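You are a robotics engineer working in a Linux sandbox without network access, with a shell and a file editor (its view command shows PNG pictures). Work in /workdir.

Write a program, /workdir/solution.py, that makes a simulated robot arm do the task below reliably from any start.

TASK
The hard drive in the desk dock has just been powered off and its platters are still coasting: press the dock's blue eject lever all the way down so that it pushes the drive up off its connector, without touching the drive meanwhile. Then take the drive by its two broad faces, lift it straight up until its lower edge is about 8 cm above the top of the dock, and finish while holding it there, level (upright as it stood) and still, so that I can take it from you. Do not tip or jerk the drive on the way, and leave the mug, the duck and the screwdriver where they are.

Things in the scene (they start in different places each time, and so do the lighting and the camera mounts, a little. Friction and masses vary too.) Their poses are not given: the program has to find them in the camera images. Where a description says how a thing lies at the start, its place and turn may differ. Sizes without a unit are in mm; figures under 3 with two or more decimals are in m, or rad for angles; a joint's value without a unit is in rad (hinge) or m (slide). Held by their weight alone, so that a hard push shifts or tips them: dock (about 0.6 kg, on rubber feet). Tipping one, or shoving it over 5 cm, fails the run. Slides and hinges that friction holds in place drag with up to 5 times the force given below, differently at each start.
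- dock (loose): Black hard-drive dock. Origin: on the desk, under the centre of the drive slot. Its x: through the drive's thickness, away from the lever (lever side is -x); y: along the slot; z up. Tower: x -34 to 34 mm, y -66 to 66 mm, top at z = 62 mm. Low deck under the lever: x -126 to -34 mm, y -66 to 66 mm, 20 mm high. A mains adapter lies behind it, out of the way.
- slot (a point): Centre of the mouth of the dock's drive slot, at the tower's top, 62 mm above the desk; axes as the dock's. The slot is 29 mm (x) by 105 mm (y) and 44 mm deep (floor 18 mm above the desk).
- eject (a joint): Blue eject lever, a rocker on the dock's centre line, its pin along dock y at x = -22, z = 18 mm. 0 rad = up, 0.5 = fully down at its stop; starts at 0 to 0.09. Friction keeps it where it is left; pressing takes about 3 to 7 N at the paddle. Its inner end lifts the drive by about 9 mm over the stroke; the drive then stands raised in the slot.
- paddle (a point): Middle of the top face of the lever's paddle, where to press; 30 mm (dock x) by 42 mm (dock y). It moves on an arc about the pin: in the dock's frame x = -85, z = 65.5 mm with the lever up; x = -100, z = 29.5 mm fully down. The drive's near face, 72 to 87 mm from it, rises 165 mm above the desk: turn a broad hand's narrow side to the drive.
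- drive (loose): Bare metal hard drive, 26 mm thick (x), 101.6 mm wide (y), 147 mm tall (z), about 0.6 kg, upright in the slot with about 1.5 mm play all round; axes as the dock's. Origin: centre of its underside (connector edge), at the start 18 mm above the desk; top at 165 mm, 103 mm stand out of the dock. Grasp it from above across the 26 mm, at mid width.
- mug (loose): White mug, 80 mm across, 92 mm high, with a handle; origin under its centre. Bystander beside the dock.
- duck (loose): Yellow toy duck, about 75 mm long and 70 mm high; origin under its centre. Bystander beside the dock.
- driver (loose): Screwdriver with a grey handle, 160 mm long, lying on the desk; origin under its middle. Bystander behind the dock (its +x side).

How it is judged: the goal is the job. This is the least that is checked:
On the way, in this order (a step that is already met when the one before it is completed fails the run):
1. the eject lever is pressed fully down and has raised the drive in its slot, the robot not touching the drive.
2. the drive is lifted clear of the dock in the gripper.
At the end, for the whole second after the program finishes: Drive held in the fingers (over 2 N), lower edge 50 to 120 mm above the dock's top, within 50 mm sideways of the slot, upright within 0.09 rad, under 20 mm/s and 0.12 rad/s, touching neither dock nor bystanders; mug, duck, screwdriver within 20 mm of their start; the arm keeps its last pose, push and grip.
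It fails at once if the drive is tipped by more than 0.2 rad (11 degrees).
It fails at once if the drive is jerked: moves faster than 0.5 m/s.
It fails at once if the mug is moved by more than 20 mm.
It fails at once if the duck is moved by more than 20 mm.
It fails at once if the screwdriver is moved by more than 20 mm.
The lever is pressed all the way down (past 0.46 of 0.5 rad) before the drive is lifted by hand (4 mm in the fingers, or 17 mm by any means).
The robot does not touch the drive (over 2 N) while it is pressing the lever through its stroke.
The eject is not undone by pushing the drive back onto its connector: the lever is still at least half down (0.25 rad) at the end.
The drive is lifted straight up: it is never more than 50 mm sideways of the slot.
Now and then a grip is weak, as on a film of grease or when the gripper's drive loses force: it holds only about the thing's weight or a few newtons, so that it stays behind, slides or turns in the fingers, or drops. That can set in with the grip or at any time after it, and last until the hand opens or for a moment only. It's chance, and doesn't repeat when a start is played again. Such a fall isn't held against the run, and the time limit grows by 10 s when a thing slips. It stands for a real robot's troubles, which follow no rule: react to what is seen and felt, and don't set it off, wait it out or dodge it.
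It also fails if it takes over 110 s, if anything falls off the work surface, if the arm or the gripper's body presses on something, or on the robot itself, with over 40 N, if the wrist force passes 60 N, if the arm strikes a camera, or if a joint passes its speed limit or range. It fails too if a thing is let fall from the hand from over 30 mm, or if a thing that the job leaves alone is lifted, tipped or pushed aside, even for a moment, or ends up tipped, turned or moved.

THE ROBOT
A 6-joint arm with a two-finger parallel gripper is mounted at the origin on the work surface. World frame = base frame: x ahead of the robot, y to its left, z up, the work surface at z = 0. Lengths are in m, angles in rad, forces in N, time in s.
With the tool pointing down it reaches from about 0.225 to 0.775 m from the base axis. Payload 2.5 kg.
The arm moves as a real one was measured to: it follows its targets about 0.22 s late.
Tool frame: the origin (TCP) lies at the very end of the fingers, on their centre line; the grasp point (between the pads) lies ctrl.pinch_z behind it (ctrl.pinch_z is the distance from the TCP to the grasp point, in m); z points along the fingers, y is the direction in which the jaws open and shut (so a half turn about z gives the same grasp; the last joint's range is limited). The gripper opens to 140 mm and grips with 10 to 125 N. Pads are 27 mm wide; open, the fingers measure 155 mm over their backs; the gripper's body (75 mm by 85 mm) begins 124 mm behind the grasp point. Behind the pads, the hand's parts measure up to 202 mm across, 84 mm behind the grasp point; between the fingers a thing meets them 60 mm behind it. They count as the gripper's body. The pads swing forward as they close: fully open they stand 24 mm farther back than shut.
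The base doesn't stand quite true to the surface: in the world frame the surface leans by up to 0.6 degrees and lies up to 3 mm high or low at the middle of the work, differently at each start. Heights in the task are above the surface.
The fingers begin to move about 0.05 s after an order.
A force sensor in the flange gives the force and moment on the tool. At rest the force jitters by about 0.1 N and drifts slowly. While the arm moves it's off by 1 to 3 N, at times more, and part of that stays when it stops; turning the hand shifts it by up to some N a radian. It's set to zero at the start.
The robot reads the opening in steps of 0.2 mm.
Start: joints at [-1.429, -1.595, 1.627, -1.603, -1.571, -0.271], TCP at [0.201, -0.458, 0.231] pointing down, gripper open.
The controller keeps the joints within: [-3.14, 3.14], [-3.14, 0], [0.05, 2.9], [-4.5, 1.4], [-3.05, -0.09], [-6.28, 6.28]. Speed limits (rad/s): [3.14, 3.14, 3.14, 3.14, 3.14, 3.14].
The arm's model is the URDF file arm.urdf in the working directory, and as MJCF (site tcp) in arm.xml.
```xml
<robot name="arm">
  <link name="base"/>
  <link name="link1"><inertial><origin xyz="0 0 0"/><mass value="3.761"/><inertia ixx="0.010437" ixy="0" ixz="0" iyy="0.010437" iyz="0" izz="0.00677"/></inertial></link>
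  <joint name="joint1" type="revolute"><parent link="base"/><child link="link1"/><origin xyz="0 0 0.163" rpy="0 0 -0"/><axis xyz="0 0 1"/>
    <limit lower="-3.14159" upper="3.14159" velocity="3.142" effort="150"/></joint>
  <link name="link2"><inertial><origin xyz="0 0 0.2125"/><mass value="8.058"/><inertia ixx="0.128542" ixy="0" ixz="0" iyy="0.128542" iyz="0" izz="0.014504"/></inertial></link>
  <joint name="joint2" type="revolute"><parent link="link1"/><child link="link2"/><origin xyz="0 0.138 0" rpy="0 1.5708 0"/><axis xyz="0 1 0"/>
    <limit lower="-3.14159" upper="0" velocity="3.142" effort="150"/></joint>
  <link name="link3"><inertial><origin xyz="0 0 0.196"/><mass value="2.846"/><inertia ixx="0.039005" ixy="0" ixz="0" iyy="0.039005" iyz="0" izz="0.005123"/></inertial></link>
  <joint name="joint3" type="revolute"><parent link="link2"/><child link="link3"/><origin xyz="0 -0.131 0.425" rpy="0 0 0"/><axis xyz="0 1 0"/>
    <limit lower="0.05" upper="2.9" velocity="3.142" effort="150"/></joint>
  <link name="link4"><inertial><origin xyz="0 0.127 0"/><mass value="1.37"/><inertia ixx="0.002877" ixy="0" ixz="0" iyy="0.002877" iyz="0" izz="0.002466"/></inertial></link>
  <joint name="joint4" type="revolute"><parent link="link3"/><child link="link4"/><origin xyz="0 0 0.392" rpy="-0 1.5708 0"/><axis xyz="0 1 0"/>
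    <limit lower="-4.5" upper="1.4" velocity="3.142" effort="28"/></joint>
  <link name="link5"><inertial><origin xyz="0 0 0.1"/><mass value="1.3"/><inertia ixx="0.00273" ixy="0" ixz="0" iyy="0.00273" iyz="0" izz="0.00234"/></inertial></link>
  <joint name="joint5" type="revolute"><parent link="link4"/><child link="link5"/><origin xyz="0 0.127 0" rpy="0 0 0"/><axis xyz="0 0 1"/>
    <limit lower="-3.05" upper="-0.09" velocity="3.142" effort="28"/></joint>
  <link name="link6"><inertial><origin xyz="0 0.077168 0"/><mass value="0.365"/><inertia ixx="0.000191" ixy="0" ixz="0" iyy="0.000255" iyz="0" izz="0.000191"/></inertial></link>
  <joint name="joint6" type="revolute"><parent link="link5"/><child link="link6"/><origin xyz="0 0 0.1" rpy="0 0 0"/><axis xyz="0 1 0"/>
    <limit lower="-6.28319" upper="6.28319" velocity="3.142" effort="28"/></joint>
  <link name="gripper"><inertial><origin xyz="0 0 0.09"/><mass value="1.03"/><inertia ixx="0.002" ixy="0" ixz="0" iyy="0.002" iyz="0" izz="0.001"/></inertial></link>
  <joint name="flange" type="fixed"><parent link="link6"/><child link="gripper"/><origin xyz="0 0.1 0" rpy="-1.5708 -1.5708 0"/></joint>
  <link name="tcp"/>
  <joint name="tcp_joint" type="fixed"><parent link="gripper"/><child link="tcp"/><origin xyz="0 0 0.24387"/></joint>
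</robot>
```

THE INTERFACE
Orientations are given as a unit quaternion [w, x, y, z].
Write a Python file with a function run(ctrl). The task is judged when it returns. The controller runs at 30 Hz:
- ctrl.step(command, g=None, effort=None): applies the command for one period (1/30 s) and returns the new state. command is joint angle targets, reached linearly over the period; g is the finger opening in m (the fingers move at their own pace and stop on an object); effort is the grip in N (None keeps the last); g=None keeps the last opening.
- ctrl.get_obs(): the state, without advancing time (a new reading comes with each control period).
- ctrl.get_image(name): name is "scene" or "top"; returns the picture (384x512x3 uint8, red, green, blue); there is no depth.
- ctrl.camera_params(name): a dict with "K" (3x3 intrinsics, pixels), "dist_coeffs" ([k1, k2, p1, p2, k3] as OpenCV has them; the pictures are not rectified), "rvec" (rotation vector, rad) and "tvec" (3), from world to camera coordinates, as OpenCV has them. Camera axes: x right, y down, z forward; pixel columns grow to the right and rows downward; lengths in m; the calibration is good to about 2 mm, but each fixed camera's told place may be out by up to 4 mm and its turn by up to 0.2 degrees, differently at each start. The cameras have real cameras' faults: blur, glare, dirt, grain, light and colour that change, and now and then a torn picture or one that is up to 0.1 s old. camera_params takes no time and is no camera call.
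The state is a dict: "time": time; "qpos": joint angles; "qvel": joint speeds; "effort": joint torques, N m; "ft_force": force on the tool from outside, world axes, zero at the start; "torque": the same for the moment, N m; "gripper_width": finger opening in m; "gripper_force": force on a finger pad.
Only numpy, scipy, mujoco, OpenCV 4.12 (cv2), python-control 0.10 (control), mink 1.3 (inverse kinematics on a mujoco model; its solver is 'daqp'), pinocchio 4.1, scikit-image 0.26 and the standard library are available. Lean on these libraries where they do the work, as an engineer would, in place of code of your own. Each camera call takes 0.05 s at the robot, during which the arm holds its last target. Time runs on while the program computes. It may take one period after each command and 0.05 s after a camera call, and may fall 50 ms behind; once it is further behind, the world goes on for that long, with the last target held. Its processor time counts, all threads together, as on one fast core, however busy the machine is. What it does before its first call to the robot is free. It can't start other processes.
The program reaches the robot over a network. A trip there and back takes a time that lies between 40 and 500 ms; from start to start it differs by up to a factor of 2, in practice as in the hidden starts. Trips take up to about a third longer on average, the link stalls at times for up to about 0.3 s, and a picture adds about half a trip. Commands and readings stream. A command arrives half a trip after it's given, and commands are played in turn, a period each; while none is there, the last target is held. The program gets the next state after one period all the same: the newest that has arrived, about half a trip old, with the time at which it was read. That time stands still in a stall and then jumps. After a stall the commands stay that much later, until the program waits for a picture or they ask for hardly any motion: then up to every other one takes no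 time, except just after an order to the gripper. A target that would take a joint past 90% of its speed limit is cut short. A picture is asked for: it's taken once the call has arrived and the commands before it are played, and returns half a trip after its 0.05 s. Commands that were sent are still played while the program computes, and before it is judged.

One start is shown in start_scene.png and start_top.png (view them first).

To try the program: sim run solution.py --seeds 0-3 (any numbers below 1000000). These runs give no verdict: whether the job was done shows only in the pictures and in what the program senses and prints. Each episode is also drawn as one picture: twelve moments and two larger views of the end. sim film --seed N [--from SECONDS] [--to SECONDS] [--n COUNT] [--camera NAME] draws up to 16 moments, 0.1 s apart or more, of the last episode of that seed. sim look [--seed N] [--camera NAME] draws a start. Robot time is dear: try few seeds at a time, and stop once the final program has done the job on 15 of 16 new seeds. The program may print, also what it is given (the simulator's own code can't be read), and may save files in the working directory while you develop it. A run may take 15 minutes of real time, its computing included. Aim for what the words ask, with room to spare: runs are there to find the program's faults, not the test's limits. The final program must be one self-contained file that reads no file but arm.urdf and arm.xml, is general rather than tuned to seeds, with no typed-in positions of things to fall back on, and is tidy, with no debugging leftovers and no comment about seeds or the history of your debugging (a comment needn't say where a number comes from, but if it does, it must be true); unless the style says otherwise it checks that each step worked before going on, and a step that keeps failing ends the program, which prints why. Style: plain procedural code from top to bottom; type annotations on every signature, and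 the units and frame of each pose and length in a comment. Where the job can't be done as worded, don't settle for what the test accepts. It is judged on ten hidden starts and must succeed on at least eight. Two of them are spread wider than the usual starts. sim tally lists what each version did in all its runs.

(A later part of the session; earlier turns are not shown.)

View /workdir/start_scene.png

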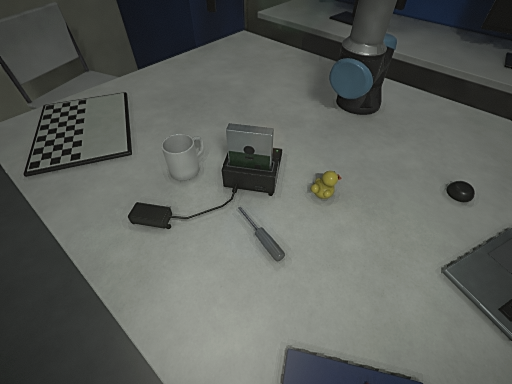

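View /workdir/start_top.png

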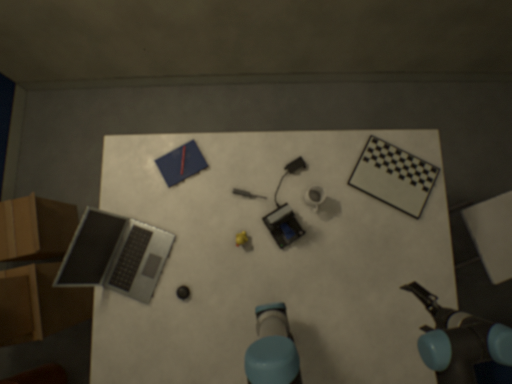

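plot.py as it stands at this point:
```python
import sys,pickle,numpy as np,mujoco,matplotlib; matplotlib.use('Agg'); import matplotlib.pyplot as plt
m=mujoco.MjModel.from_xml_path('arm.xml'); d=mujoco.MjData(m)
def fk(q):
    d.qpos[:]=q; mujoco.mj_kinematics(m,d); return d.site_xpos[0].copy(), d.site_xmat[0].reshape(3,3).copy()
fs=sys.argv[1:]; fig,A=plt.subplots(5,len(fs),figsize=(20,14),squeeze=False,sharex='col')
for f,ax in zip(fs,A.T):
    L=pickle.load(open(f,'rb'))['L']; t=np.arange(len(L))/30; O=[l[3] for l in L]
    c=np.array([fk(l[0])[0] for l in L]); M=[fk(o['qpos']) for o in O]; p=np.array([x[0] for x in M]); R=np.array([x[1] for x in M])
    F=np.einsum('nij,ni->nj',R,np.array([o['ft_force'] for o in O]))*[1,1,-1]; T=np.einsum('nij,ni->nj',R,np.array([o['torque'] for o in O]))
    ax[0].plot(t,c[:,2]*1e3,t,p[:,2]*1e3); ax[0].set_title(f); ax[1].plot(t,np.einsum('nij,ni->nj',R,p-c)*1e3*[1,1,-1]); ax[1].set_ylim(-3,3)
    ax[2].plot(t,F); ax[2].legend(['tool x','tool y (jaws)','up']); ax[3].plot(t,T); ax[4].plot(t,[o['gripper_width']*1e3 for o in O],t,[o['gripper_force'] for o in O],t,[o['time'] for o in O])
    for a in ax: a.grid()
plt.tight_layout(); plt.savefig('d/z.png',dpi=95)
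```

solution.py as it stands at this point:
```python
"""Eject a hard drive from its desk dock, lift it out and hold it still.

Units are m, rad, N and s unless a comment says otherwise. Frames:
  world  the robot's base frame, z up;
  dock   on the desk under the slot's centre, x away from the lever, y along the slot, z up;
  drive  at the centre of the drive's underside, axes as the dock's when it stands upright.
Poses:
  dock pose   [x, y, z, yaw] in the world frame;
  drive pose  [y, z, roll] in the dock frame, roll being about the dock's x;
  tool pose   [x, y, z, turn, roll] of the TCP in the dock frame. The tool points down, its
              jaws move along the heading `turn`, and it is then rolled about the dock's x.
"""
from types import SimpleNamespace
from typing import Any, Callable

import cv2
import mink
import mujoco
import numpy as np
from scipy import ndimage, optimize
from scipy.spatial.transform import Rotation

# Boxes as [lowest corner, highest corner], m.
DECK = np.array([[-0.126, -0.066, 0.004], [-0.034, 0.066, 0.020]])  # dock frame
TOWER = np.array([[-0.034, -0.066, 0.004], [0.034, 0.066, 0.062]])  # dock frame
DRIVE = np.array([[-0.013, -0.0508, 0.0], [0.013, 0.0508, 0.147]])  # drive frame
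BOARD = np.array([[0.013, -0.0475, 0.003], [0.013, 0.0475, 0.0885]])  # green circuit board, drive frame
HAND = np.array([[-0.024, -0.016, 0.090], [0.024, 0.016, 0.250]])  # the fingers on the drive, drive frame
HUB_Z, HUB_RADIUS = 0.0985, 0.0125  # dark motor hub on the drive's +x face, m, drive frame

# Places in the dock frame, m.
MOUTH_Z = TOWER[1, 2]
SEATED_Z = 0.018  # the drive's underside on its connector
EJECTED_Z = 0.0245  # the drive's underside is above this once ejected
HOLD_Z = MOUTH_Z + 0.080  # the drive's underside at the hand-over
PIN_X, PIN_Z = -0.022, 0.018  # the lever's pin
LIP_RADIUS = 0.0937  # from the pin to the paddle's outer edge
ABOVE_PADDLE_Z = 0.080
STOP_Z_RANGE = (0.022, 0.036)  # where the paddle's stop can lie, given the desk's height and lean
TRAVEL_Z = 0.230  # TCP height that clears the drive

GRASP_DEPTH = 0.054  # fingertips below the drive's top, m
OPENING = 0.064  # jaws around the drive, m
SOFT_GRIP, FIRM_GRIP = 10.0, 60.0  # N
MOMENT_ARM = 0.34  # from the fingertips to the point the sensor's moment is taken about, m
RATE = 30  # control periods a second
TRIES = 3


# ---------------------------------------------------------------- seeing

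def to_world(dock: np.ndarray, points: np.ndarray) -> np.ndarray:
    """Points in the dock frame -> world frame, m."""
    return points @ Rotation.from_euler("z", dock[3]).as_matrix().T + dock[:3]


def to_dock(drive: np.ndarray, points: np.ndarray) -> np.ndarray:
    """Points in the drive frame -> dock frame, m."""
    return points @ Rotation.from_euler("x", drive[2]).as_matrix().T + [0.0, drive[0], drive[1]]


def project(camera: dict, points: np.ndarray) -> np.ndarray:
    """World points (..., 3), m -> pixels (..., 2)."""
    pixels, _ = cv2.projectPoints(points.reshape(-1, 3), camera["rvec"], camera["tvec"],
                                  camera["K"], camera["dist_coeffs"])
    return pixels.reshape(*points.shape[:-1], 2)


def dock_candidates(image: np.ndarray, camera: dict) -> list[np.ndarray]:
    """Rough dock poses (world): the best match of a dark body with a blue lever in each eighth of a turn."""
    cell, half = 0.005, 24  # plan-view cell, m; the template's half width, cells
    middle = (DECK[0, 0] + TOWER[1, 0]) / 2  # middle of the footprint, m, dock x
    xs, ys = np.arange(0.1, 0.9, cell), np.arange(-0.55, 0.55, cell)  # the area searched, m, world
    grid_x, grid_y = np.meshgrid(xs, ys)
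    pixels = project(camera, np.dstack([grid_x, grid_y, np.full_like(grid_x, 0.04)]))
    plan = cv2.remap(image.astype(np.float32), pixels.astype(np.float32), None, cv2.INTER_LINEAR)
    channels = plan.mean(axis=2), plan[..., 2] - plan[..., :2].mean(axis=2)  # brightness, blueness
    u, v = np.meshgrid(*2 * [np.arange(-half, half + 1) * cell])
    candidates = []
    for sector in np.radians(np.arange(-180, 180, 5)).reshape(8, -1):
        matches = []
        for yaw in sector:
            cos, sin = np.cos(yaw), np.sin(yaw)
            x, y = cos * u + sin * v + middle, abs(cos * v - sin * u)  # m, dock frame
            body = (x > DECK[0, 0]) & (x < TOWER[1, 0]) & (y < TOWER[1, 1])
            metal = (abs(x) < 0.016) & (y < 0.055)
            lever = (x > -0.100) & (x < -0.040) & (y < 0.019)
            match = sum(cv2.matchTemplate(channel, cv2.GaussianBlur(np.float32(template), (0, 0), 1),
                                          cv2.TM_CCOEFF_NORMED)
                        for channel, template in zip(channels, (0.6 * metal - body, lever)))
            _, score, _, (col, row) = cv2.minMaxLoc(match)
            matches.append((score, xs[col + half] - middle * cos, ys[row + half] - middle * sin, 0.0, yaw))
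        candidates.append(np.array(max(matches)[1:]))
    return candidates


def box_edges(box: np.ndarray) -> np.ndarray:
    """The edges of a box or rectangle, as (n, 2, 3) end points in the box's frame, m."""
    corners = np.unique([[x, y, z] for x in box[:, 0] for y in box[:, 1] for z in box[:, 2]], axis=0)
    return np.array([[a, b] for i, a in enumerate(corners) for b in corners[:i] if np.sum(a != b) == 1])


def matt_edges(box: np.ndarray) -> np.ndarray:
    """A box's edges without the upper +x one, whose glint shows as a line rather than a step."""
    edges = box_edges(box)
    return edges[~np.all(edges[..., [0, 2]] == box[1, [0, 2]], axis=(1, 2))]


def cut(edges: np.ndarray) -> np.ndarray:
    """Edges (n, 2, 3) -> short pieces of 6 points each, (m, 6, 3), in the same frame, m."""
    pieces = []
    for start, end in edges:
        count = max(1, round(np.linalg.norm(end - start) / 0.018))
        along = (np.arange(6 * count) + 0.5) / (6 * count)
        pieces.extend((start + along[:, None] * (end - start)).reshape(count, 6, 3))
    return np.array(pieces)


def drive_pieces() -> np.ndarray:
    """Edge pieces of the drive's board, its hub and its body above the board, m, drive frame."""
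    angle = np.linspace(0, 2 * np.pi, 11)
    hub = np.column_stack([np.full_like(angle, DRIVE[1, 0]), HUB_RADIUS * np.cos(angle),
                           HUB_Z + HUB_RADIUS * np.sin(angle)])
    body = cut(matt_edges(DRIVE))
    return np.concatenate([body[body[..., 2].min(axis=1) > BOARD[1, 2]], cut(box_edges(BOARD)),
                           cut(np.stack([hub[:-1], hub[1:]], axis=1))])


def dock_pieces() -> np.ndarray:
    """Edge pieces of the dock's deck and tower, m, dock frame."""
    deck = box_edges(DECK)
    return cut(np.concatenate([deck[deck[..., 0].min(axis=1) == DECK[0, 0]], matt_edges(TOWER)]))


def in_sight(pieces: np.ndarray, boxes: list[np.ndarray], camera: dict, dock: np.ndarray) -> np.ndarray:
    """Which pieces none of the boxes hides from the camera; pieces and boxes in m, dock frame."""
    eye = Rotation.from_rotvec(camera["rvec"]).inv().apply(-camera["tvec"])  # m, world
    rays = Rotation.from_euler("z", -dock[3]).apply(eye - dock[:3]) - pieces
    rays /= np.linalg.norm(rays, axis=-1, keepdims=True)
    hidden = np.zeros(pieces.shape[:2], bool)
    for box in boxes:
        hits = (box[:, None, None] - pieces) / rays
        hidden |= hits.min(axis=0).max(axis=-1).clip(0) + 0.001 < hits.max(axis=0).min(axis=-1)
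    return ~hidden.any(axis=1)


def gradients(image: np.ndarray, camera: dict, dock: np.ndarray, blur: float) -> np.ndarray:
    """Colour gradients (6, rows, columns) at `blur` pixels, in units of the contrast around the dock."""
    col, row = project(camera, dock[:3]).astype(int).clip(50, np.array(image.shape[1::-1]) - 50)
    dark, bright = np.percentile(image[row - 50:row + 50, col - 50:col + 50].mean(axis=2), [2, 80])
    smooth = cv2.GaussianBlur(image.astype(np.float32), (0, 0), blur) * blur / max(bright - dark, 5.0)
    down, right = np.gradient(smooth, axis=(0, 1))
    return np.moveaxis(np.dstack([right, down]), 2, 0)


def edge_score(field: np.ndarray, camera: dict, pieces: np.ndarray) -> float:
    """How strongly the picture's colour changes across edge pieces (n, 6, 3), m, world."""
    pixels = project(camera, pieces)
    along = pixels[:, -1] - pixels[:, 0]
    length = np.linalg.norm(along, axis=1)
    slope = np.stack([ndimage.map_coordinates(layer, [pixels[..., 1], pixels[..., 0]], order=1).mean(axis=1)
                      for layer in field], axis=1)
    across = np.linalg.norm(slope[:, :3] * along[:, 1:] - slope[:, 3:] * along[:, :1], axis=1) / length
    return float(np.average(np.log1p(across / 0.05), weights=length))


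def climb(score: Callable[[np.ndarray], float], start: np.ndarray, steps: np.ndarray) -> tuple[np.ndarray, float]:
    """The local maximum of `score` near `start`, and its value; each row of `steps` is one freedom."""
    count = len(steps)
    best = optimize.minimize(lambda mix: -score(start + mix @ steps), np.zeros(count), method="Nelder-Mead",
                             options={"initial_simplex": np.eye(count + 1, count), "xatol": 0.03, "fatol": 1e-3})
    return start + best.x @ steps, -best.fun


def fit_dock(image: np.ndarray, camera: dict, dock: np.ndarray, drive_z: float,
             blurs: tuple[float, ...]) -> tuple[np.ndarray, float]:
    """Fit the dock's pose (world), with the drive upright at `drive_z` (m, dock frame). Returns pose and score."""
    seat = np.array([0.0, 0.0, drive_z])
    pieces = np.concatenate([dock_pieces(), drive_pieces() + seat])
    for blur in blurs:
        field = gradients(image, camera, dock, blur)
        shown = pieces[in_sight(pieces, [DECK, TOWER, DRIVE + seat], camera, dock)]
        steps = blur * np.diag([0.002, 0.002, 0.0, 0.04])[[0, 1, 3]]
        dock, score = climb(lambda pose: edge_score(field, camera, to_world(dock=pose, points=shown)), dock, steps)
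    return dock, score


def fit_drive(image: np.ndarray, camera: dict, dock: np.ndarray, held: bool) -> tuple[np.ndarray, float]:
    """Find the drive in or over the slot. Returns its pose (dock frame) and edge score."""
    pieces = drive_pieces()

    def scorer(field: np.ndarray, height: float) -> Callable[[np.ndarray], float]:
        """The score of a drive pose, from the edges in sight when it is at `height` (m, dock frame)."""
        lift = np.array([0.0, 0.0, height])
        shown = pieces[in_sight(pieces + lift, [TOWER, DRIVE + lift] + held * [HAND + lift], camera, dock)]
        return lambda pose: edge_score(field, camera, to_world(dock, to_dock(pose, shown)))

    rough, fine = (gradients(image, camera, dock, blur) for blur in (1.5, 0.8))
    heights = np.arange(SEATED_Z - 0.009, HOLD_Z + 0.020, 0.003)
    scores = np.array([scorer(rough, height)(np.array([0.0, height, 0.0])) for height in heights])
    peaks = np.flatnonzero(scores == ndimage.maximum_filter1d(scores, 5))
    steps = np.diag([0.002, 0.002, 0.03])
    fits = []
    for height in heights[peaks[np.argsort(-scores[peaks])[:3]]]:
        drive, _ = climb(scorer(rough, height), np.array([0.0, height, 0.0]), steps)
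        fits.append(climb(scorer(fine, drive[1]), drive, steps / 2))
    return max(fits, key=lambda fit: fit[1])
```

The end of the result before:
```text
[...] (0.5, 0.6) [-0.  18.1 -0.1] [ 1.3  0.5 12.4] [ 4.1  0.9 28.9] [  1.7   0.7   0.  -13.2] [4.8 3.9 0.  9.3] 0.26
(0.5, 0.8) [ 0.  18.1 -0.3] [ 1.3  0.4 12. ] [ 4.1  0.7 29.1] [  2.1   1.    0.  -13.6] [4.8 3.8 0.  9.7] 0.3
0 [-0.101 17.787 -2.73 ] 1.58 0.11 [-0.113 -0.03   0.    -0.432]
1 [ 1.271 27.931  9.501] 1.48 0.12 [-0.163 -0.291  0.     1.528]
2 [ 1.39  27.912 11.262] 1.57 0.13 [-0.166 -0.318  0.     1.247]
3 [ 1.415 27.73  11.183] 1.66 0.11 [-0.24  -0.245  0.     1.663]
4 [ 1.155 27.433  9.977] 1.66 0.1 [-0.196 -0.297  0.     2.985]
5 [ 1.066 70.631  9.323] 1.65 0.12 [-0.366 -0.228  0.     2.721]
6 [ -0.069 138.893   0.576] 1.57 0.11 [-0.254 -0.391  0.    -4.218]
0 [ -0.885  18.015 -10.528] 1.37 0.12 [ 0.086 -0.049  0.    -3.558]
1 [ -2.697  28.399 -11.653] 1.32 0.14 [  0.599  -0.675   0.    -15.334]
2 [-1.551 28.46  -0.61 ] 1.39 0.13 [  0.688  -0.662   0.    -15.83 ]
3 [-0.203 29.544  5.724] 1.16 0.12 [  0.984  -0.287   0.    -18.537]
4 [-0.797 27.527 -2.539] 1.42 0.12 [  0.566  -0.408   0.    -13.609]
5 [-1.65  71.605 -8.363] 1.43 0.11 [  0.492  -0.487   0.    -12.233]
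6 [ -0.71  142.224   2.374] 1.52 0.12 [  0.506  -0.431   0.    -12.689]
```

```bash
cd /workdir; python - <<'E'
s=open('solution.py').read()
s=s.replace('across / 0.05','across / 0.15').replace('(1.5, 0.8)','(1.5, 0.7)').replace('to_world(dock=pose, points=shown)','to_world(pose, shown)')
s=s.replace('''RATE = 30 ''','''SLIP, TILT = 0.005, 0.04  # the drive has moved in the fingers beyond these, m and rad
GOOD_SCORE = 0.5  # least edge score of a true fit
RATE = 30 ''')
s+='''

def find_dock(ctrl: Any) -> tuple[np.ndarray, np.ndarray]:
    """The dock's pose (world): the best estimate from both cameras, and as the scene camera has it."""
    top, scene = ctrl.camera_params("top"), ctrl.camera_params("scene")
    for _ in range(TRIES):
        top_image, scene_image = ctrl.get_image("top"), ctrl.get_image("scene")
        fits = []
        for rough in dock_candidates(top_image, top):
            from_top, _ = fit_dock(top_image, top, rough, SEATED_Z, (1.5, 0.7))
            fits.append((from_top, *fit_dock(scene_image, scene, from_top, SEATED_Z, (3.0, 1.5, 0.7))))
        from_top, from_scene, score = max(fits, key=lambda fit: fit[2])
        if score > GOOD_SCORE and np.all(abs(from_top - from_scene) < [0.02, 0.02, 0.02, 0.1]):
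            # The two calibration errors average out; the nearer, sharper camera gives the yaw.
            return np.append((from_top + from_scene)[:3] / 2, from_scene[3]), from_scene
    raise RuntimeError("the two cameras do not agree on where the dock is")


def see_drive(rig: SimpleNamespace, held: bool) -> np.ndarray:
    """The drive's pose (dock frame) from a new scene picture; with empty fingers, the dock's is renewed too."""
    camera = rig.ctrl.camera_params("scene")
    for _ in range(TRIES):
        image = rig.ctrl.get_image("scene")
        seen_dock = rig.seen_dock
        drive, score = fit_drive(image, camera, seen_dock, held)
        if not held:
            seen_dock, _ = fit_dock(image, camera, seen_dock, drive[1], (3.0, 1.5, 0.7))
            drive, score = fit_drive(image, camera, seen_dock, held)
        if score > GOOD_SCORE:
            follow_dock(rig, seen_dock)
            return drive
    raise RuntimeError("the drive is not to be seen upright in or over its slot")


# ---------------------------------------------------------------- moving

def connect(ctrl: Any, dock: np.ndarray, seen_dock: np.ndarray) -> SimpleNamespace:
    """What the steps share: arm model, dock poses (world), latest reading and latest tool target (dock frame)."""
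    model = mujoco.MjModel.from_xml_path("arm.xml")
    rig = SimpleNamespace(ctrl=ctrl, dock=dock, seen_dock=seen_dock, state=ctrl.get_obs(),
                          commanded=mink.Configuration(model), measured=mink.Configuration(model),
                          task=mink.FrameTask("tcp", "site", position_cost=1.0, orientation_cost=1.0),
                          limits=[mink.ConfigurationLimit(model)])
    rig.commanded.update(rig.state["qpos"])
    jaws = along_dock(rig, rig.commanded.get_transform_frame_to_world("tcp", "site").rotation().as_matrix()[:, 1])
    rig.target = np.append(tool_position(rig), [np.arctan2(jaws[1], jaws[0]), 0.0])
    return rig


def along_dock(rig: SimpleNamespace, vector: np.ndarray) -> np.ndarray:
    """A vector in world axes -> dock axes."""
    return Rotation.from_euler("z", -rig.dock[3]).apply(vector)


def follow_dock(rig: SimpleNamespace, seen_dock: np.ndarray) -> None:
    """Shift the dock frame to where the scene camera now has the dock (world), leaving the tool where it is."""
    shift = seen_dock - rig.seen_dock
    position = to_world(rig.dock, rig.target[:3])
    rig.dock, rig.seen_dock = rig.dock + shift, seen_dock
    rig.target = np.append(along_dock(rig, position - rig.dock[:3]), rig.target[3:] - [shift[3], 0.0])


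def tool_position(rig: SimpleNamespace) -> np.ndarray:
    """The TCP at the latest reading, m, dock frame."""
    rig.measured.update(rig.state["qpos"])
    return along_dock(rig, rig.measured.get_transform_frame_to_world("tcp", "site").translation() - rig.dock[:3])


def finger_force(rig: SimpleNamespace) -> np.ndarray:
    """Force on the fingertips, N, dock axes, not zeroed. Sideways it comes from the moment, which is less noisy."""
    moment = along_dock(rig, rig.state["torque"])
    return np.array([-moment[1] / MOMENT_ARM, moment[0] / MOMENT_ARM, rig.state["ft_force"][2]])


def step(rig: SimpleNamespace, pose: np.ndarray, opening: float | None = None, grip: float | None = None) -> None:
    """Command a tool pose (dock frame) for one period, and optionally an opening (m) and a grip (N)."""
    attitude = (Rotation.from_euler("ZXZ", [rig.dock[3], pose[4], pose[3] + np.pi / 2])
                * Rotation.from_euler("x", np.pi))
    rig.task.set_target(mink.SE3.from_rotation_and_translation(mink.SO3.from_matrix(attitude.as_matrix()),
                                                               to_world(rig.dock, pose[:3])))
    for _ in range(2):
        velocity = mink.solve_ik(rig.commanded, [rig.task], 1.0, "daqp", damping=1e-6, limits=rig.limits)
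        rig.commanded.integrate_inplace(velocity, 1.0)
    rig.target = pose
    rig.state = rig.ctrl.step(rig.commanded.q, g=opening, effort=grip)


def line(start: np.ndarray, goal: np.ndarray, speed: float) -> np.ndarray:
    """Tool poses (dock frame), one a period, on a straight line with smooth ends; top speed in m/s."""
    change = goal - start
    duration = max(np.pi / 2 * np.linalg.norm(change[:3]) / speed, 1.3 * abs(change[3]), 12 * abs(change[4]), 0.3)
    phase = np.linspace(0, np.pi, int(duration * RATE) + 1)[1:]
    return start + np.outer((1 - np.cos(phase)) / 2, change)


def move(rig: SimpleNamespace, goal: np.ndarray, speed: float) -> None:
    """Send the tool straight to a pose (dock frame) at up to `speed` (m/s), without waiting for it."""
    for pose in line(rig.target, goal, speed):
        step(rig, pose)


def settle(rig: SimpleNamespace) -> None:
    """Wait until the readings show the tool at rest on its target."""
    for _ in range(3 * RATE):
        step(rig, rig.target)
        if np.linalg.norm(tool_position(rig) - rig.target[:3]) < 0.002 and abs(rig.state["qvel"]).max() < 0.01:
            return
    raise RuntimeError("the arm does not reach its target")


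def steady_force(rig: SimpleNamespace) -> np.ndarray:
    """The fingertip force (N, dock axes) averaged over a short hold."""
    samples = []
    for _ in range(RATE // 4):
        step(rig, rig.target)
        samples.append(finger_force(rig))
    return np.mean(samples, axis=0)


def set_opening(rig: SimpleNamespace, opening: float, grip: float) -> None:
    """Bring the free jaws to `opening` (m) with `grip` (N), and wait for it."""
    for _ in range(3 * RATE):
        step(rig, rig.target, opening, grip)
        if abs(rig.state["gripper_width"] - opening) < 0.003:
            return
    raise RuntimeError("the jaws do not reach their opening")


def nearest_turn(rig: SimpleNamespace, turn: float) -> float:
    """The jaw heading (rad, dock frame) equal to `turn` up to half turns that is nearest the present one."""
    return turn + np.pi * round((rig.target[3] - turn) / np.pi)


def rise_clear(rig: SimpleNamespace) -> None:
    """Raise the empty tool straight up to the travel height."""
    move(rig, np.array([*rig.target[:2], max(TRAVEL_Z, rig.target[2]), *rig.target[3:]]), 0.2)


# ---------------------------------------------------------------- ejecting

def paddle_x(height: float) -> float:
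    """Where the TCP goes (m, dock x) at `height` (m, dock z) to keep the paddle's outer edge under the fingertips."""
    return PIN_X - np.sqrt(LIP_RADIUS ** 2 - (height - PIN_Z) ** 2) + 0.010


def press_lever(rig: SimpleNamespace) -> bool:
    """Press the paddle along its arc with shut fingers, narrow side to the drive. True if its stop was felt."""
    turn = nearest_turn(rig, np.pi / 2)
    height = ABOVE_PADDLE_Z
    step(rig, rig.target, 0.0, FIRM_GRIP)
    move(rig, np.array([paddle_x(height), 0.0, TRAVEL_Z, turn, 0.0]), 0.35)
    set_opening(rig, 0.0, FIRM_GRIP)
    move(rig, np.array([paddle_x(height), 0.0, height, turn, 0.0]), 0.15)
    settle(rig)
    zero = steady_force(rig)

    give = np.zeros(2)  # sideways offset that keeps the fingers from dragging the dock, m, dock axes
    push = drag = 0.0  # smoothed force on the paddle, and its peak before the stop can be met, N
    at_stop = False
    for _ in range(25 * RATE):
        force, reached = finger_force(rig) - zero, tool_position(rig)[2]
        push += 0.4 * (force[2] - push)
        if reached > STOP_Z_RANGE[1]:
            drag = max(drag, push)
        at_stop = reached <= STOP_Z_RANGE[1] and push > min(drag + 7.0, 42.0)
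        if at_stop or push > 42.0 or height < STOP_Z_RANGE[0]:
            break
        if height > STOP_Z_RANGE[1] + 0.001:
            height -= 0.014 / RATE
        elif reached - height < 0.0018:
            # Readings come late: the target's lead over them bounds the force at the stop.
            height -= 0.0015 / RATE
        give += np.clip(3e-5 * force[:2], -0.0005, 0.0005) / RATE
        step(rig, np.array([paddle_x(height) + give[0], give[1], height, turn, 0.0]))
    steady_force(rig)
    print(f"lever: drag {drag:.0f} N, {'stop felt' if at_stop else 'no stop felt'} at {1000 * reached:.1f} mm")
    rise_clear(rig)
    return at_stop


def eject(rig: SimpleNamespace) -> np.ndarray:
    """Press the lever until its stop is felt and the drive is seen raised. Returns the drive's pose (dock frame)."""
    for _ in range(TRIES):
        at_stop = press_lever(rig)
        drive = see_drive(rig, held=False)
        print(f"drive: raised by {1000 * (drive[1] - SEATED_Z):.1f} mm")
        if at_stop and drive[1] > EJECTED_Z:
            return drive
    raise RuntimeError("the lever does not go down to its stop and raise the drive")


# ---------------------------------------------------------------- taking the drive

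def gripping(rig: SimpleNamespace) -> bool:
    """Whether something as thick as the drive is between the pads."""
    return abs(rig.state["gripper_width"] - 2 * DRIVE[1, 0]) < 0.004


def gripping_firmly(rig: SimpleNamespace) -> bool:
    """Whether the pads are on the drive with about the force asked for."""
    return gripping(rig) and rig.state["gripper_force"] > 0.6 * FIRM_GRIP


def grasp(rig: SimpleNamespace, drive: np.ndarray) -> bool:
    """Take the drive (pose in the dock frame) by its broad faces, centring by touch. True if the grip is firm."""
    tips = to_dock(drive, np.array([0.0, 0.0, DRIVE[1, 2] - GRASP_DEPTH]))  # m, dock frame
    turn = nearest_turn(rig, 0.0)
    step(rig, rig.target, OPENING, SOFT_GRIP)
    move(rig, np.array([*tips[:2], max(TRAVEL_Z, tips[2] + GRASP_DEPTH + 0.02), turn, 0.0]), 0.2)
    set_opening(rig, OPENING, SOFT_GRIP)
    move(rig, np.array([*tips, turn, 0.0]), 0.12)
    settle(rig)
    zero = steady_force(rig)

    calm = 0  # periods for which the pads have been on the drive without pushing it sideways
    for count in range(8 * RATE):
        sideways = finger_force(rig)[0] - zero[0]
        pushing = abs(sideways) > 1.3
        calm = calm + 1 if gripping(rig) and not pushing else 0
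        if calm > 0.7 * RATE:
            break
        give = pushing * np.sign(sideways) * 0.0015 / RATE  # m, dock x
        step(rig, rig.target + [give, 0.0, 0.0, 0.0, 0.0], max(OPENING - 0.018 * count / RATE, 0.0))
    print(f"grasp: centred by {1000 * rig.target[0]:+.1f} mm")
    for _ in range(2 * RATE):
        step(rig, rig.target, 0.0, FIRM_GRIP)
        if gripping_firmly(rig):
            return True
    return False


def tool_for(rig: SimpleNamespace, drive: np.ndarray, goal: np.ndarray) -> np.ndarray:
    """The tool pose that takes the held drive from its present pose to `goal`; all in the dock frame."""
    roll = goal[2] - drive[2]
    reach = Rotation.from_euler("x", roll).apply(rig.target[:3] - [0.0, drive[0], drive[1]])
    return np.append(reach + [0.0, goal[0], goal[1]], rig.target[3:] + [0.0, roll])


def carry(rig: SimpleNamespace, drive: np.ndarray, goal: np.ndarray) -> np.ndarray:
    """Move the held drive from its pose towards `goal`, stopping if the grip fails.

    Returns the pose it would have if it had not slipped. All poses are drive poses, dock frame.
    """
    path = line(rig.target, tool_for(rig, drive, goal), 0.05)
    start = rig.target
    for pose in path:
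        step(rig, pose)
        if not gripping_firmly(rig):
            break
    settle(rig)
    done = np.linalg.norm(rig.target - start) / max(np.linalg.norm(path[-1] - start), 1e-9)
    return drive + done * (goal - drive)


def look_in_hand(rig: SimpleNamespace, expected: np.ndarray) -> tuple[np.ndarray, bool]:
    """The held drive's pose (dock frame) and whether it is still where `expected`, by the scene camera."""
    drive = see_drive(rig, held=True)
    print(f"drive: underside {1000 * (drive[1] - MOUTH_Z):+.0f} mm from the dock's top,"
          f" slipped {1000 * (expected[1] - drive[1]):.1f} mm, roll {drive[2]:+.3f} rad")
    if abs(drive[1] - expected[1]) < SLIP and abs(drive[2] - expected[2]) < TILT:
        return np.array([expected[0], drive[1], expected[2]]), True
    return drive, False


def lift(rig: SimpleNamespace, drive: np.ndarray) -> bool:
    """Lift the grasped drive (pose in the dock frame) to the hand-over height. True if it hangs there steadily."""
    # The grip is first tried with the drive still in its slot.
    zero = steady_force(rig)
    expected = carry(rig, drive, drive + [0.0, 0.020, 0.0])
    load = zero[2] - steady_force(rig)[2]
    print(f"lift: load {load:.1f} N")
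    if not gripping_firmly(rig):
        return False
    drive, in_place = look_in_hand(rig, expected)
    if not in_place:
        return False

    # After one slip that has stopped, the drive is set right; a second slip means the grip is bad.
    goal = np.array([drive[0], HOLD_Z, 0.0])
    for _ in range(2):
        expected = carry(rig, drive, goal)
        if not gripping_firmly(rig):
            return False
        first, in_place = look_in_hand(rig, expected)
        steady_force(rig)
        if not gripping_firmly(rig) or expected[1] - first[1] > GRASP_DEPTH / 2:
            return False
        drive, steady = look_in_hand(rig, first)
        steady_force(rig)
        if not (steady and abs(drive[1] - first[1]) < 0.002 and gripping_firmly(rig)):
            return False
        if in_place:
            return True
    return False


def put_back(rig: SimpleNamespace, rest: np.ndarray) -> None:
    """Lower the held drive to its pose `rest` (dock frame) in the slot, feeling its way through the mouth."""
    settle(rig)
    drive = see_drive(rig, held=True)
    if drive[1] > MOUTH_Z - 0.006:
        goal = np.array([rest[0], MOUTH_Z + 0.004, 0.0])
        if abs(drive[2]) < TILT:
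            drive[[0, 2]] = goal[[0, 2]]
        move(rig, tool_for(rig, drive, goal), 0.08)
        settle(rig)
        zero = steady_force(rig)
        for _ in range(int(0.010 / 0.003 * RATE)):
            step(rig, rig.target - [0.0, 0.0, 0.003 / RATE, 0.0, 0.0])
            if finger_force(rig)[2] - zero[2] > 15.0:
                move(rig, rig.target + [0.0, 0.0, 0.005, 0.0, 0.0], 0.05)
                raise RuntimeError("the drive catches on the slot's mouth")
        settle(rig)
        drive = see_drive(rig, held=True)
    move(rig, rig.target - [0.0, 0.0, max(drive[1] - rest[1] - 0.002, 0.0), 0.0, 0.0], 0.05)
    settle(rig)


def hand_over(ctrl: Any) -> None:
    """The whole job. Raises RuntimeError, with the reason, if a step keeps failing."""
    rig = connect(ctrl, *find_dock(ctrl))
    drive = eject(rig)
    for _ in range(TRIES + 1):
        rest = np.array([0.0, drive[1], 0.0])  # drive pose, dock frame
        if grasp(rig, rest) and lift(rig, rest):
            return
        print("the grip did not hold: letting go in the slot to take the drive again")
        if gripping(rig):
            put_back(rig, rest)
        set_opening(rig, OPENING, SOFT_GRIP)
        rise_clear(rig)
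        settle(rig)
        drive = see_drive(rig, held=False)
        if drive[1] < EJECTED_Z:
            drive = eject(rig)
    raise RuntimeError("the grip on the drive keeps failing")


def run(ctrl: Any) -> None:
    """Eject the drive, lift it and hold it; print why if that cannot be done."""
    try:
        hand_over(ctrl)
        print("done: the drive is held above the dock")
    except RuntimeError as reason:
        print(f"stopped: {reason}")
'''
open('solution.py','w').write(s)
E
python - <<'E'
from scipy.spatial.transform import Rotation
import numpy as np
print((Rotation.from_euler("ZXZ",[0,0,.3+np.pi/2])*Rotation.from_euler("x",np.pi)).as_matrix(), np.cos(.3),np.sin(.3))
E
mkdir -p d/old; mv d/log_* d/old; cat solution.py log_part.py > dev.py; sim run dev.py --seeds 3-6; python plot.py d/log_*.pkl
```

View /workdir/d/z.png

```text
[[-2.95520207e-01  9.55336489e-01  1.16994977e-16]
 [ 9.55336489e-01  2.95520207e-01  3.61907875e-17]
 [ 1.23259516e-32  1.22464680e-16 -1.00000000e+00]] 0.955336489125606 0.29552020666133955
seed 3: ran (43.54 s, 1.62 s of it while the program computed)
  peaks (forces smoothed over 0.04 s; joint_speed as a share of its limit): {'wrist_N': 33.18, 'joint_speed': 0.53}
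  printed:
    lever: drag 15 N, stop felt at 24.5 mm
    drive: raised by 9.9 mm
    grasp: centred by -0.9 mm
    lift: load 7.4 N
    drive: underside -17 mm from the dock's top, slipped 2.7 mm, roll +0.006 rad
    drive: underside +80 mm from the dock's top, slipped -0.0 mm, roll -0.002 rad
    drive: underside +80 mm from the dock's top, slipped -0.0 mm, roll -0.002 rad
    done: the drive is held above the dock
    d/log_24645108.pkl
seed 4: ran (40.08 s, 1.53 s of it while the program computed)
  peaks (forces smoothed over 0.04 s; joint_speed as a share of its limit): {'wrist_N': 23.15, 'joint_speed': 0.35}
  printed:
    lever: drag 8 N, stop felt at 32.1 mm
    drive: raised by 11.0 mm
    grasp: centred by +2.0 mm
    lift: load 8.3 N
    drive: underside -13 mm from the dock's top, slipped -0.5 mm, roll -0.002 rad
    drive: underside +81 mm from the dock's top, slipped -0.9 mm, roll +0.003 rad
    drive: underside +81 mm from the dock's top, slipped -0.0 mm, roll +0.003 rad
    done: the drive is held above the dock
    d/log_24643570.pkl
seed 5: ran (43.12 s, 1.68 s of it while the program computed)
  peaks (forces smoothed over 0.04 s; joint_speed as a share of its limit): {'wrist_N': 28.51, 'joint_speed': 0.55}
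  printed:
    lever: drag 12 N, stop felt at 27.4 mm
    drive: raised by 11.1 mm
    grasp: centred by +0.0 mm
    lift: load 9.7 N
    drive: underside -15 mm from the dock's top, slipped 1.6 mm, roll -0.003 rad
    drive: underside +81 mm from the dock's top, slipped -0.8 mm, roll -0.003 rad
    drive: underside +81 mm from the dock's top, slipped -0.0 mm, roll -0.004 rad
    done: the drive is held above the dock
    d/log_24643396.pkl
seed 6: ran (37.88 s, 1.65 s of it while the program computed)
  peaks (forces smoothed over 0.04 s; joint_speed as a share of its limit): {'wrist_N': 23.98, 'joint_speed': 0.55}
  printed:
    lever: drag 8 N, stop felt at 31.5 mm
    drive: raised by 10.8 mm
    grasp: centred by -0.3 mm
    lift: load 7.6 N
    drive: underside -14 mm from the dock's top, slipped 1.1 mm, roll +0.005 rad
    drive: underside +81 mm from the dock's top, slipped -0.9 mm, roll +0.004 rad
    drive: underside +81 mm from the dock's top, slipped -0.0 mm, roll +0.004 rad
    done: the drive is held above the dock
    d/log_24645053.pkl
seed 3 drawn, picture: /workdir/pics/film_31_3.png
seed 4 drawn, picture: /workdir/pics/film_31_4.png
seed 5 drawn, picture: /workdir/pics/film_31_5.png
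seed 6 drawn, picture: /workdir/pics/film_31_6.png
4 run
```

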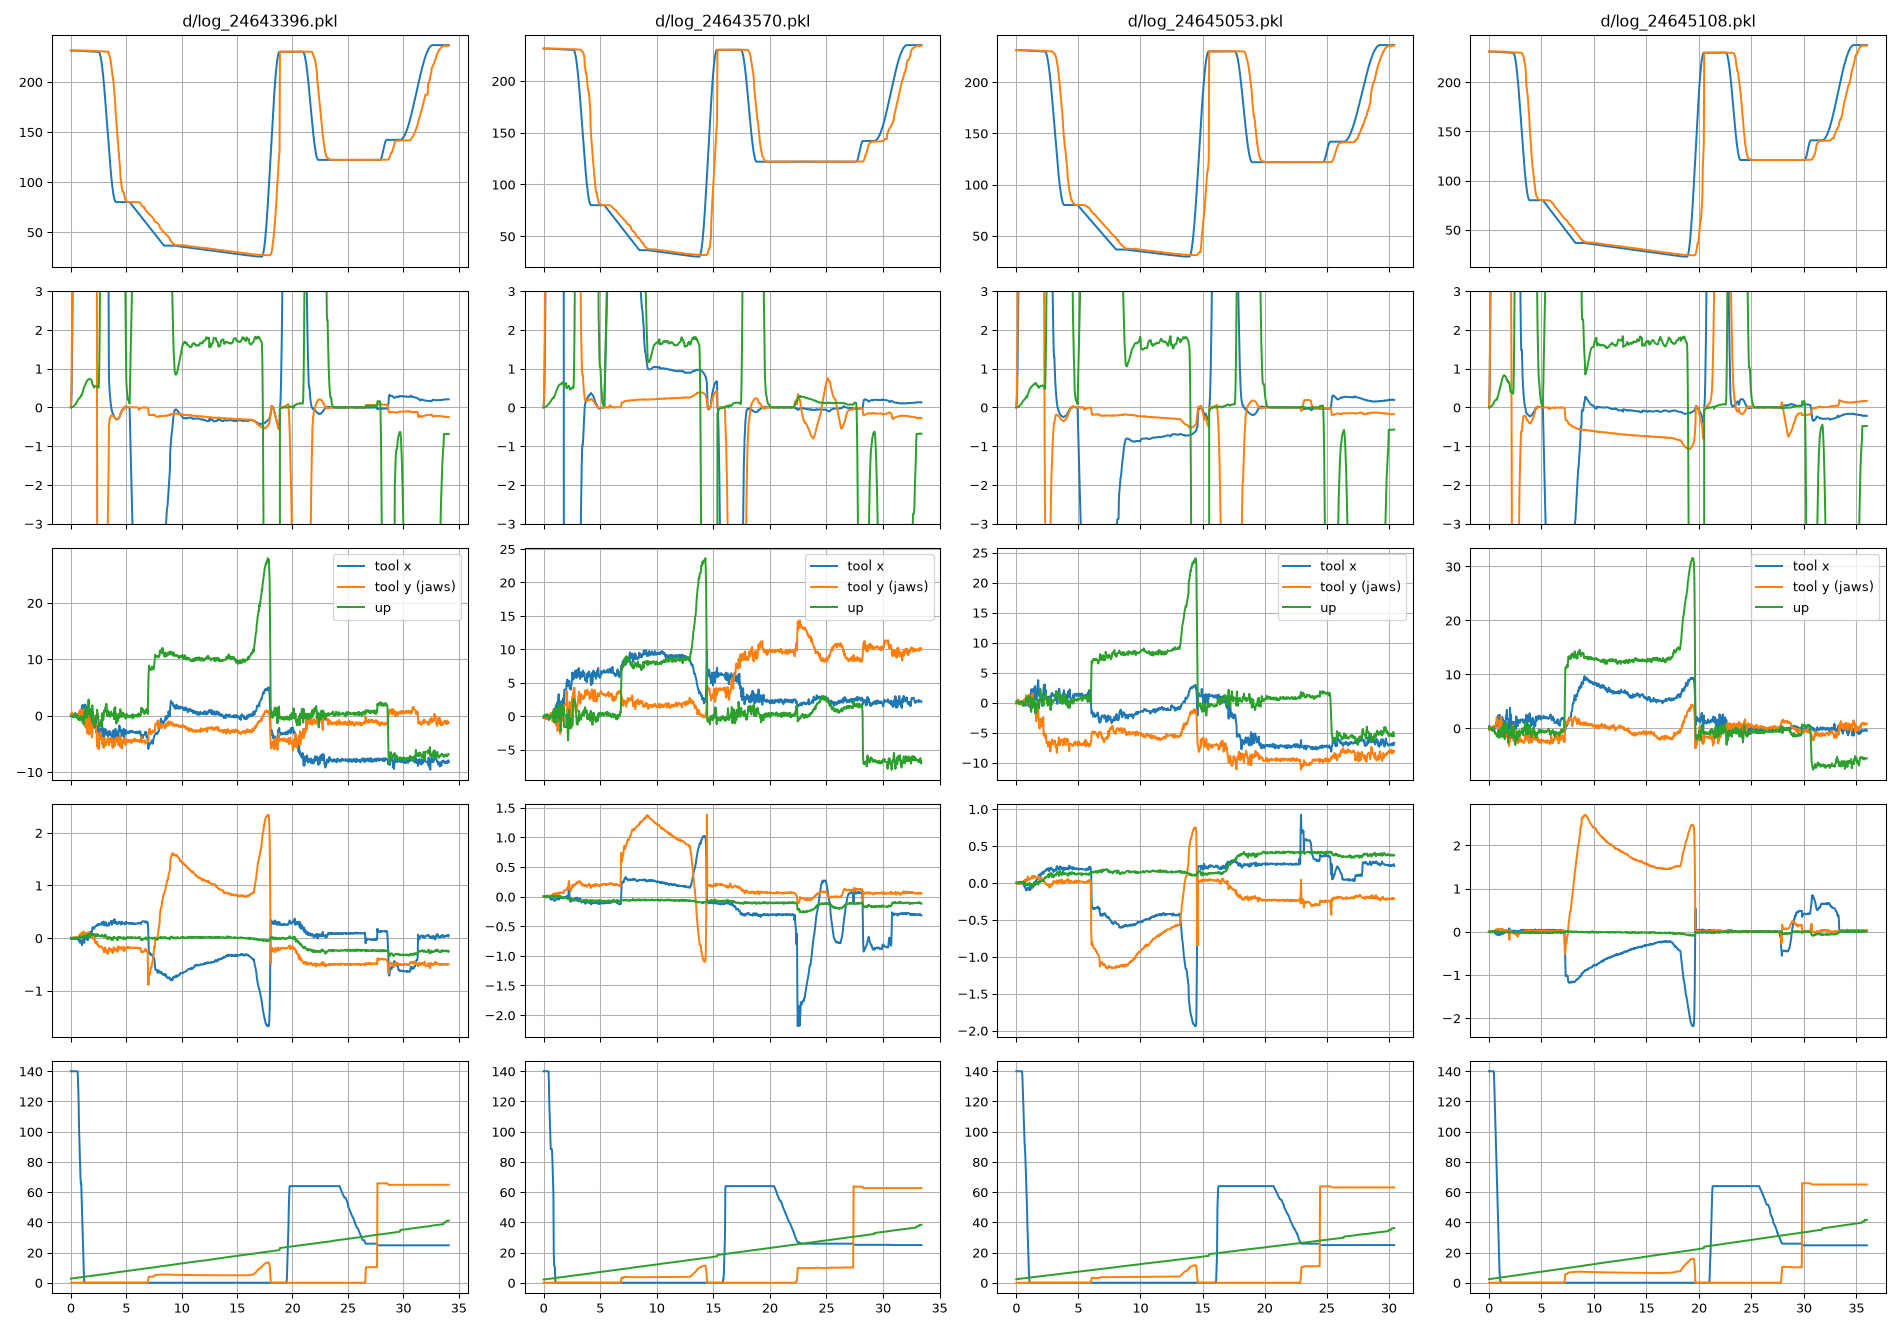

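```bash
cd /workdir; python - <<'E'
s=open('solution.py').read()
s=s.replace('STOP_Z_RANGE = (0.022, 0.036)','STOP_Z_RANGE = (0.018, 0.036)').replace('0.005, 0.04  #','0.005, 0.035  #')
a=s.index('def put_back'); b=s.index('def hand_over')
s=s[:a]+'''def lower(rig: SimpleNamespace, goal: np.ndarray) -> bool:
    """Move the tool to `goal` (dock frame) and wait for it, stopping if the drive is lost. True if still held."""
    for pose in line(rig.target, goal, 0.06):
        step(rig, pose)
        if not gripping(rig):
            break
    settle(rig)
    return gripping(rig)


def put_back(rig: SimpleNamespace, rest: np.ndarray) -> None:
    """Lower the held drive to just over its pose `rest` (dock frame), feeling its way through the slot's mouth."""
    for _ in range(TRIES + 1):
        drive = see_drive(rig, held=True)
        if drive[1] < MOUTH_Z - 0.004:
            lower(rig, rig.target - [0.0, 0.0, max(drive[1] - rest[1] - 0.002, 0.0), 0.0, 0.0])
            return
        goal = tool_for(rig, drive, np.array([rest[0], MOUTH_Z + 0.004, 0.0]))
        # Fingers that lost the drive would come down on its top, so the hold is checked at that level.
        for height in max(goal[2], rest[1] + DRIVE[1, 2]), goal[2]:
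            if not lower(rig, np.array([*goal[:2], height, *goal[3:]])):
                return
        zero = steady_force(rig)
        for depth in np.arange(0.0, 0.012, 0.003 / RATE):
            step(rig, goal - [0.0, 0.0, depth, 0.0, 0.0])
            if finger_force(rig)[2] - zero[2] > 10.0:
                move(rig, goal, 0.05)
                break
        settle(rig)
    raise RuntimeError("the drive does not go back into its slot")


'''+s[b:]
s=s.replace('''    if not gripping_firmly(rig):
        return False
    drive, in_place = look_in_hand(rig, expected)
''','''    if load < 2.0 or not gripping_firmly(rig):
        return False
    drive, in_place = look_in_hand(rig, expected)
''')
open('solution.py','w').write(s)
E
cat > fault_part.py <<'E'

_step=_Spy.step
def _fstep(s,q,g=None,effort=None):
    if not hasattr(s,'k'):
        s.k=None; s.m=mujoco.MjModel.from_xml_path('arm.xml'); s.d=mujoco.MjData(s.m); s.low=False; s.over=False
    s.d.qpos[:]=q; mujoco.mj_kinematics(s.m,s.d); z=s.d.site_xpos[0,2]
    if s.k is None and s.L and abs(s.L[-1][3]['gripper_width']-.025)<.002 and s.L[-1][3]['gripper_force']>40 and z>_Z: s.k=0
    if s.k is not None and not s.over:
        s.k+=1
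        if _MODE=='soft':
            if g is not None and g>.03: s.over=True
            else: effort=10
        elif s.k<=_MODE: g=.028
        else: g=0.; s.over=True
    return _step(s,q,g,effort)
_Spy.step=_fstep
E
mv d/log_* d/old
mk(){ (cat solution.py log_part.py; echo "_MODE=$2;_Z=$3"; cat fault_part.py) > $1; }
mk f1.py "'soft'" .22; mk f2.py 10 .232; mk f3.py 2 .20
sim run f1.py --seeds 7-7; sim run f2.py --seeds 8-8; sim run f3.py --seeds 9-9; python plot.py d/log_*.pkl
```

View /workdir/d/z.png

```text
seed 7: ran (39.63 s, 1.7 s of it while the program computed)
  peaks (forces smoothed over 0.04 s; joint_speed as a share of its limit): {'wrist_N': 27.44, 'joint_speed': 0.54}
  printed:
    lever: drag 13 N, stop felt at 29.5 mm
    drive: raised by 11.4 mm
    grasp: centred by +1.7 mm
    lift: load 8.3 N
    drive: underside -15 mm from the dock's top, slipped 2.1 mm, roll +0.003 rad
    drive: underside +81 mm from the dock's top, slipped -0.8 mm, roll +0.003 rad
    drive: underside +81 mm from the dock's top, slipped -0.0 mm, roll +0.003 rad
    done: the drive is held above the dock
    d/log_24739396.pkl
seed 7 drawn, picture: /workdir/pics/film_32_7.png
1 run
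seed 8: ran (111.16 s, 2.82 s of it while the program computed)
  peaks (forces smoothed over 0.04 s; joint_speed as a share of its limit): {'wrist_N': 27.65, 'joint_speed': 0.47}
  printed:
    lever: drag 9 N, stop felt at 28.8 mm
    drive: raised by 9.4 mm
    grasp: centred by +1.8 mm
    the grip did not hold: letting go in the slot to take the drive again
    grasp: centred by +2.1 mm
    lift: load 3.9 N
    drive: underside -36 mm from the dock's top, slipped 22.4 mm, roll -0.012 rad
    the grip did not hold: letting go in the slot to take the drive again
    grasp: centred by +2.1 mm
    lift: load 7.3 N
    drive: underside -16 mm from the dock's top, slipped 3.2 mm, roll -0.003 rad
    the grip did not hold: letting go in the slot to take the drive again
    lever: drag 10 N, stop felt at 28.8 mm
    drive: raised by 8.6 mm
    stopped: the arm does not reach its target
    d/log_24849371.pkl
seed 8 drawn, picture: /workdir/pics/film_33_8.png
1 run
seed 9: ran (76.86 s, 2.1 s of it while the program computed)
  peaks (forces smoothed over 0.04 s; joint_speed as a share of its limit): {'wrist_N': 25.6, 'joint_speed': 0.47}
  printed:
    lever: drag 9 N, stop felt at 28.8 mm
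    drive: raised by 9.4 mm
    grasp: centred by -2.8 mm
    lift: load 6.9 N
    drive: underside -15 mm from the dock's top, slipped 0.8 mm, roll -0.000 rad
    drive: underside +44 mm from the dock's top, slipped 30.9 mm, roll +0.009 rad
    the grip did not hold: letting go in the slot to take the drive again
    grasp: centred by -2.0 mm
    lift: load 8.9 N
    drive: underside -16 mm from the dock's top, slipped 3.5 mm, roll +0.003 rad
    drive: underside +80 mm from the dock's top, slipped -0.1 mm, roll +0.011 rad
    drive: underside +80 mm from the dock's top, slipped -0.0 mm, roll +0.010 rad
    done: the drive is held above the dock
    d/log_24927528.pkl
seed 9 drawn, picture: /workdir/pics/film_34_9.png
1 run
```

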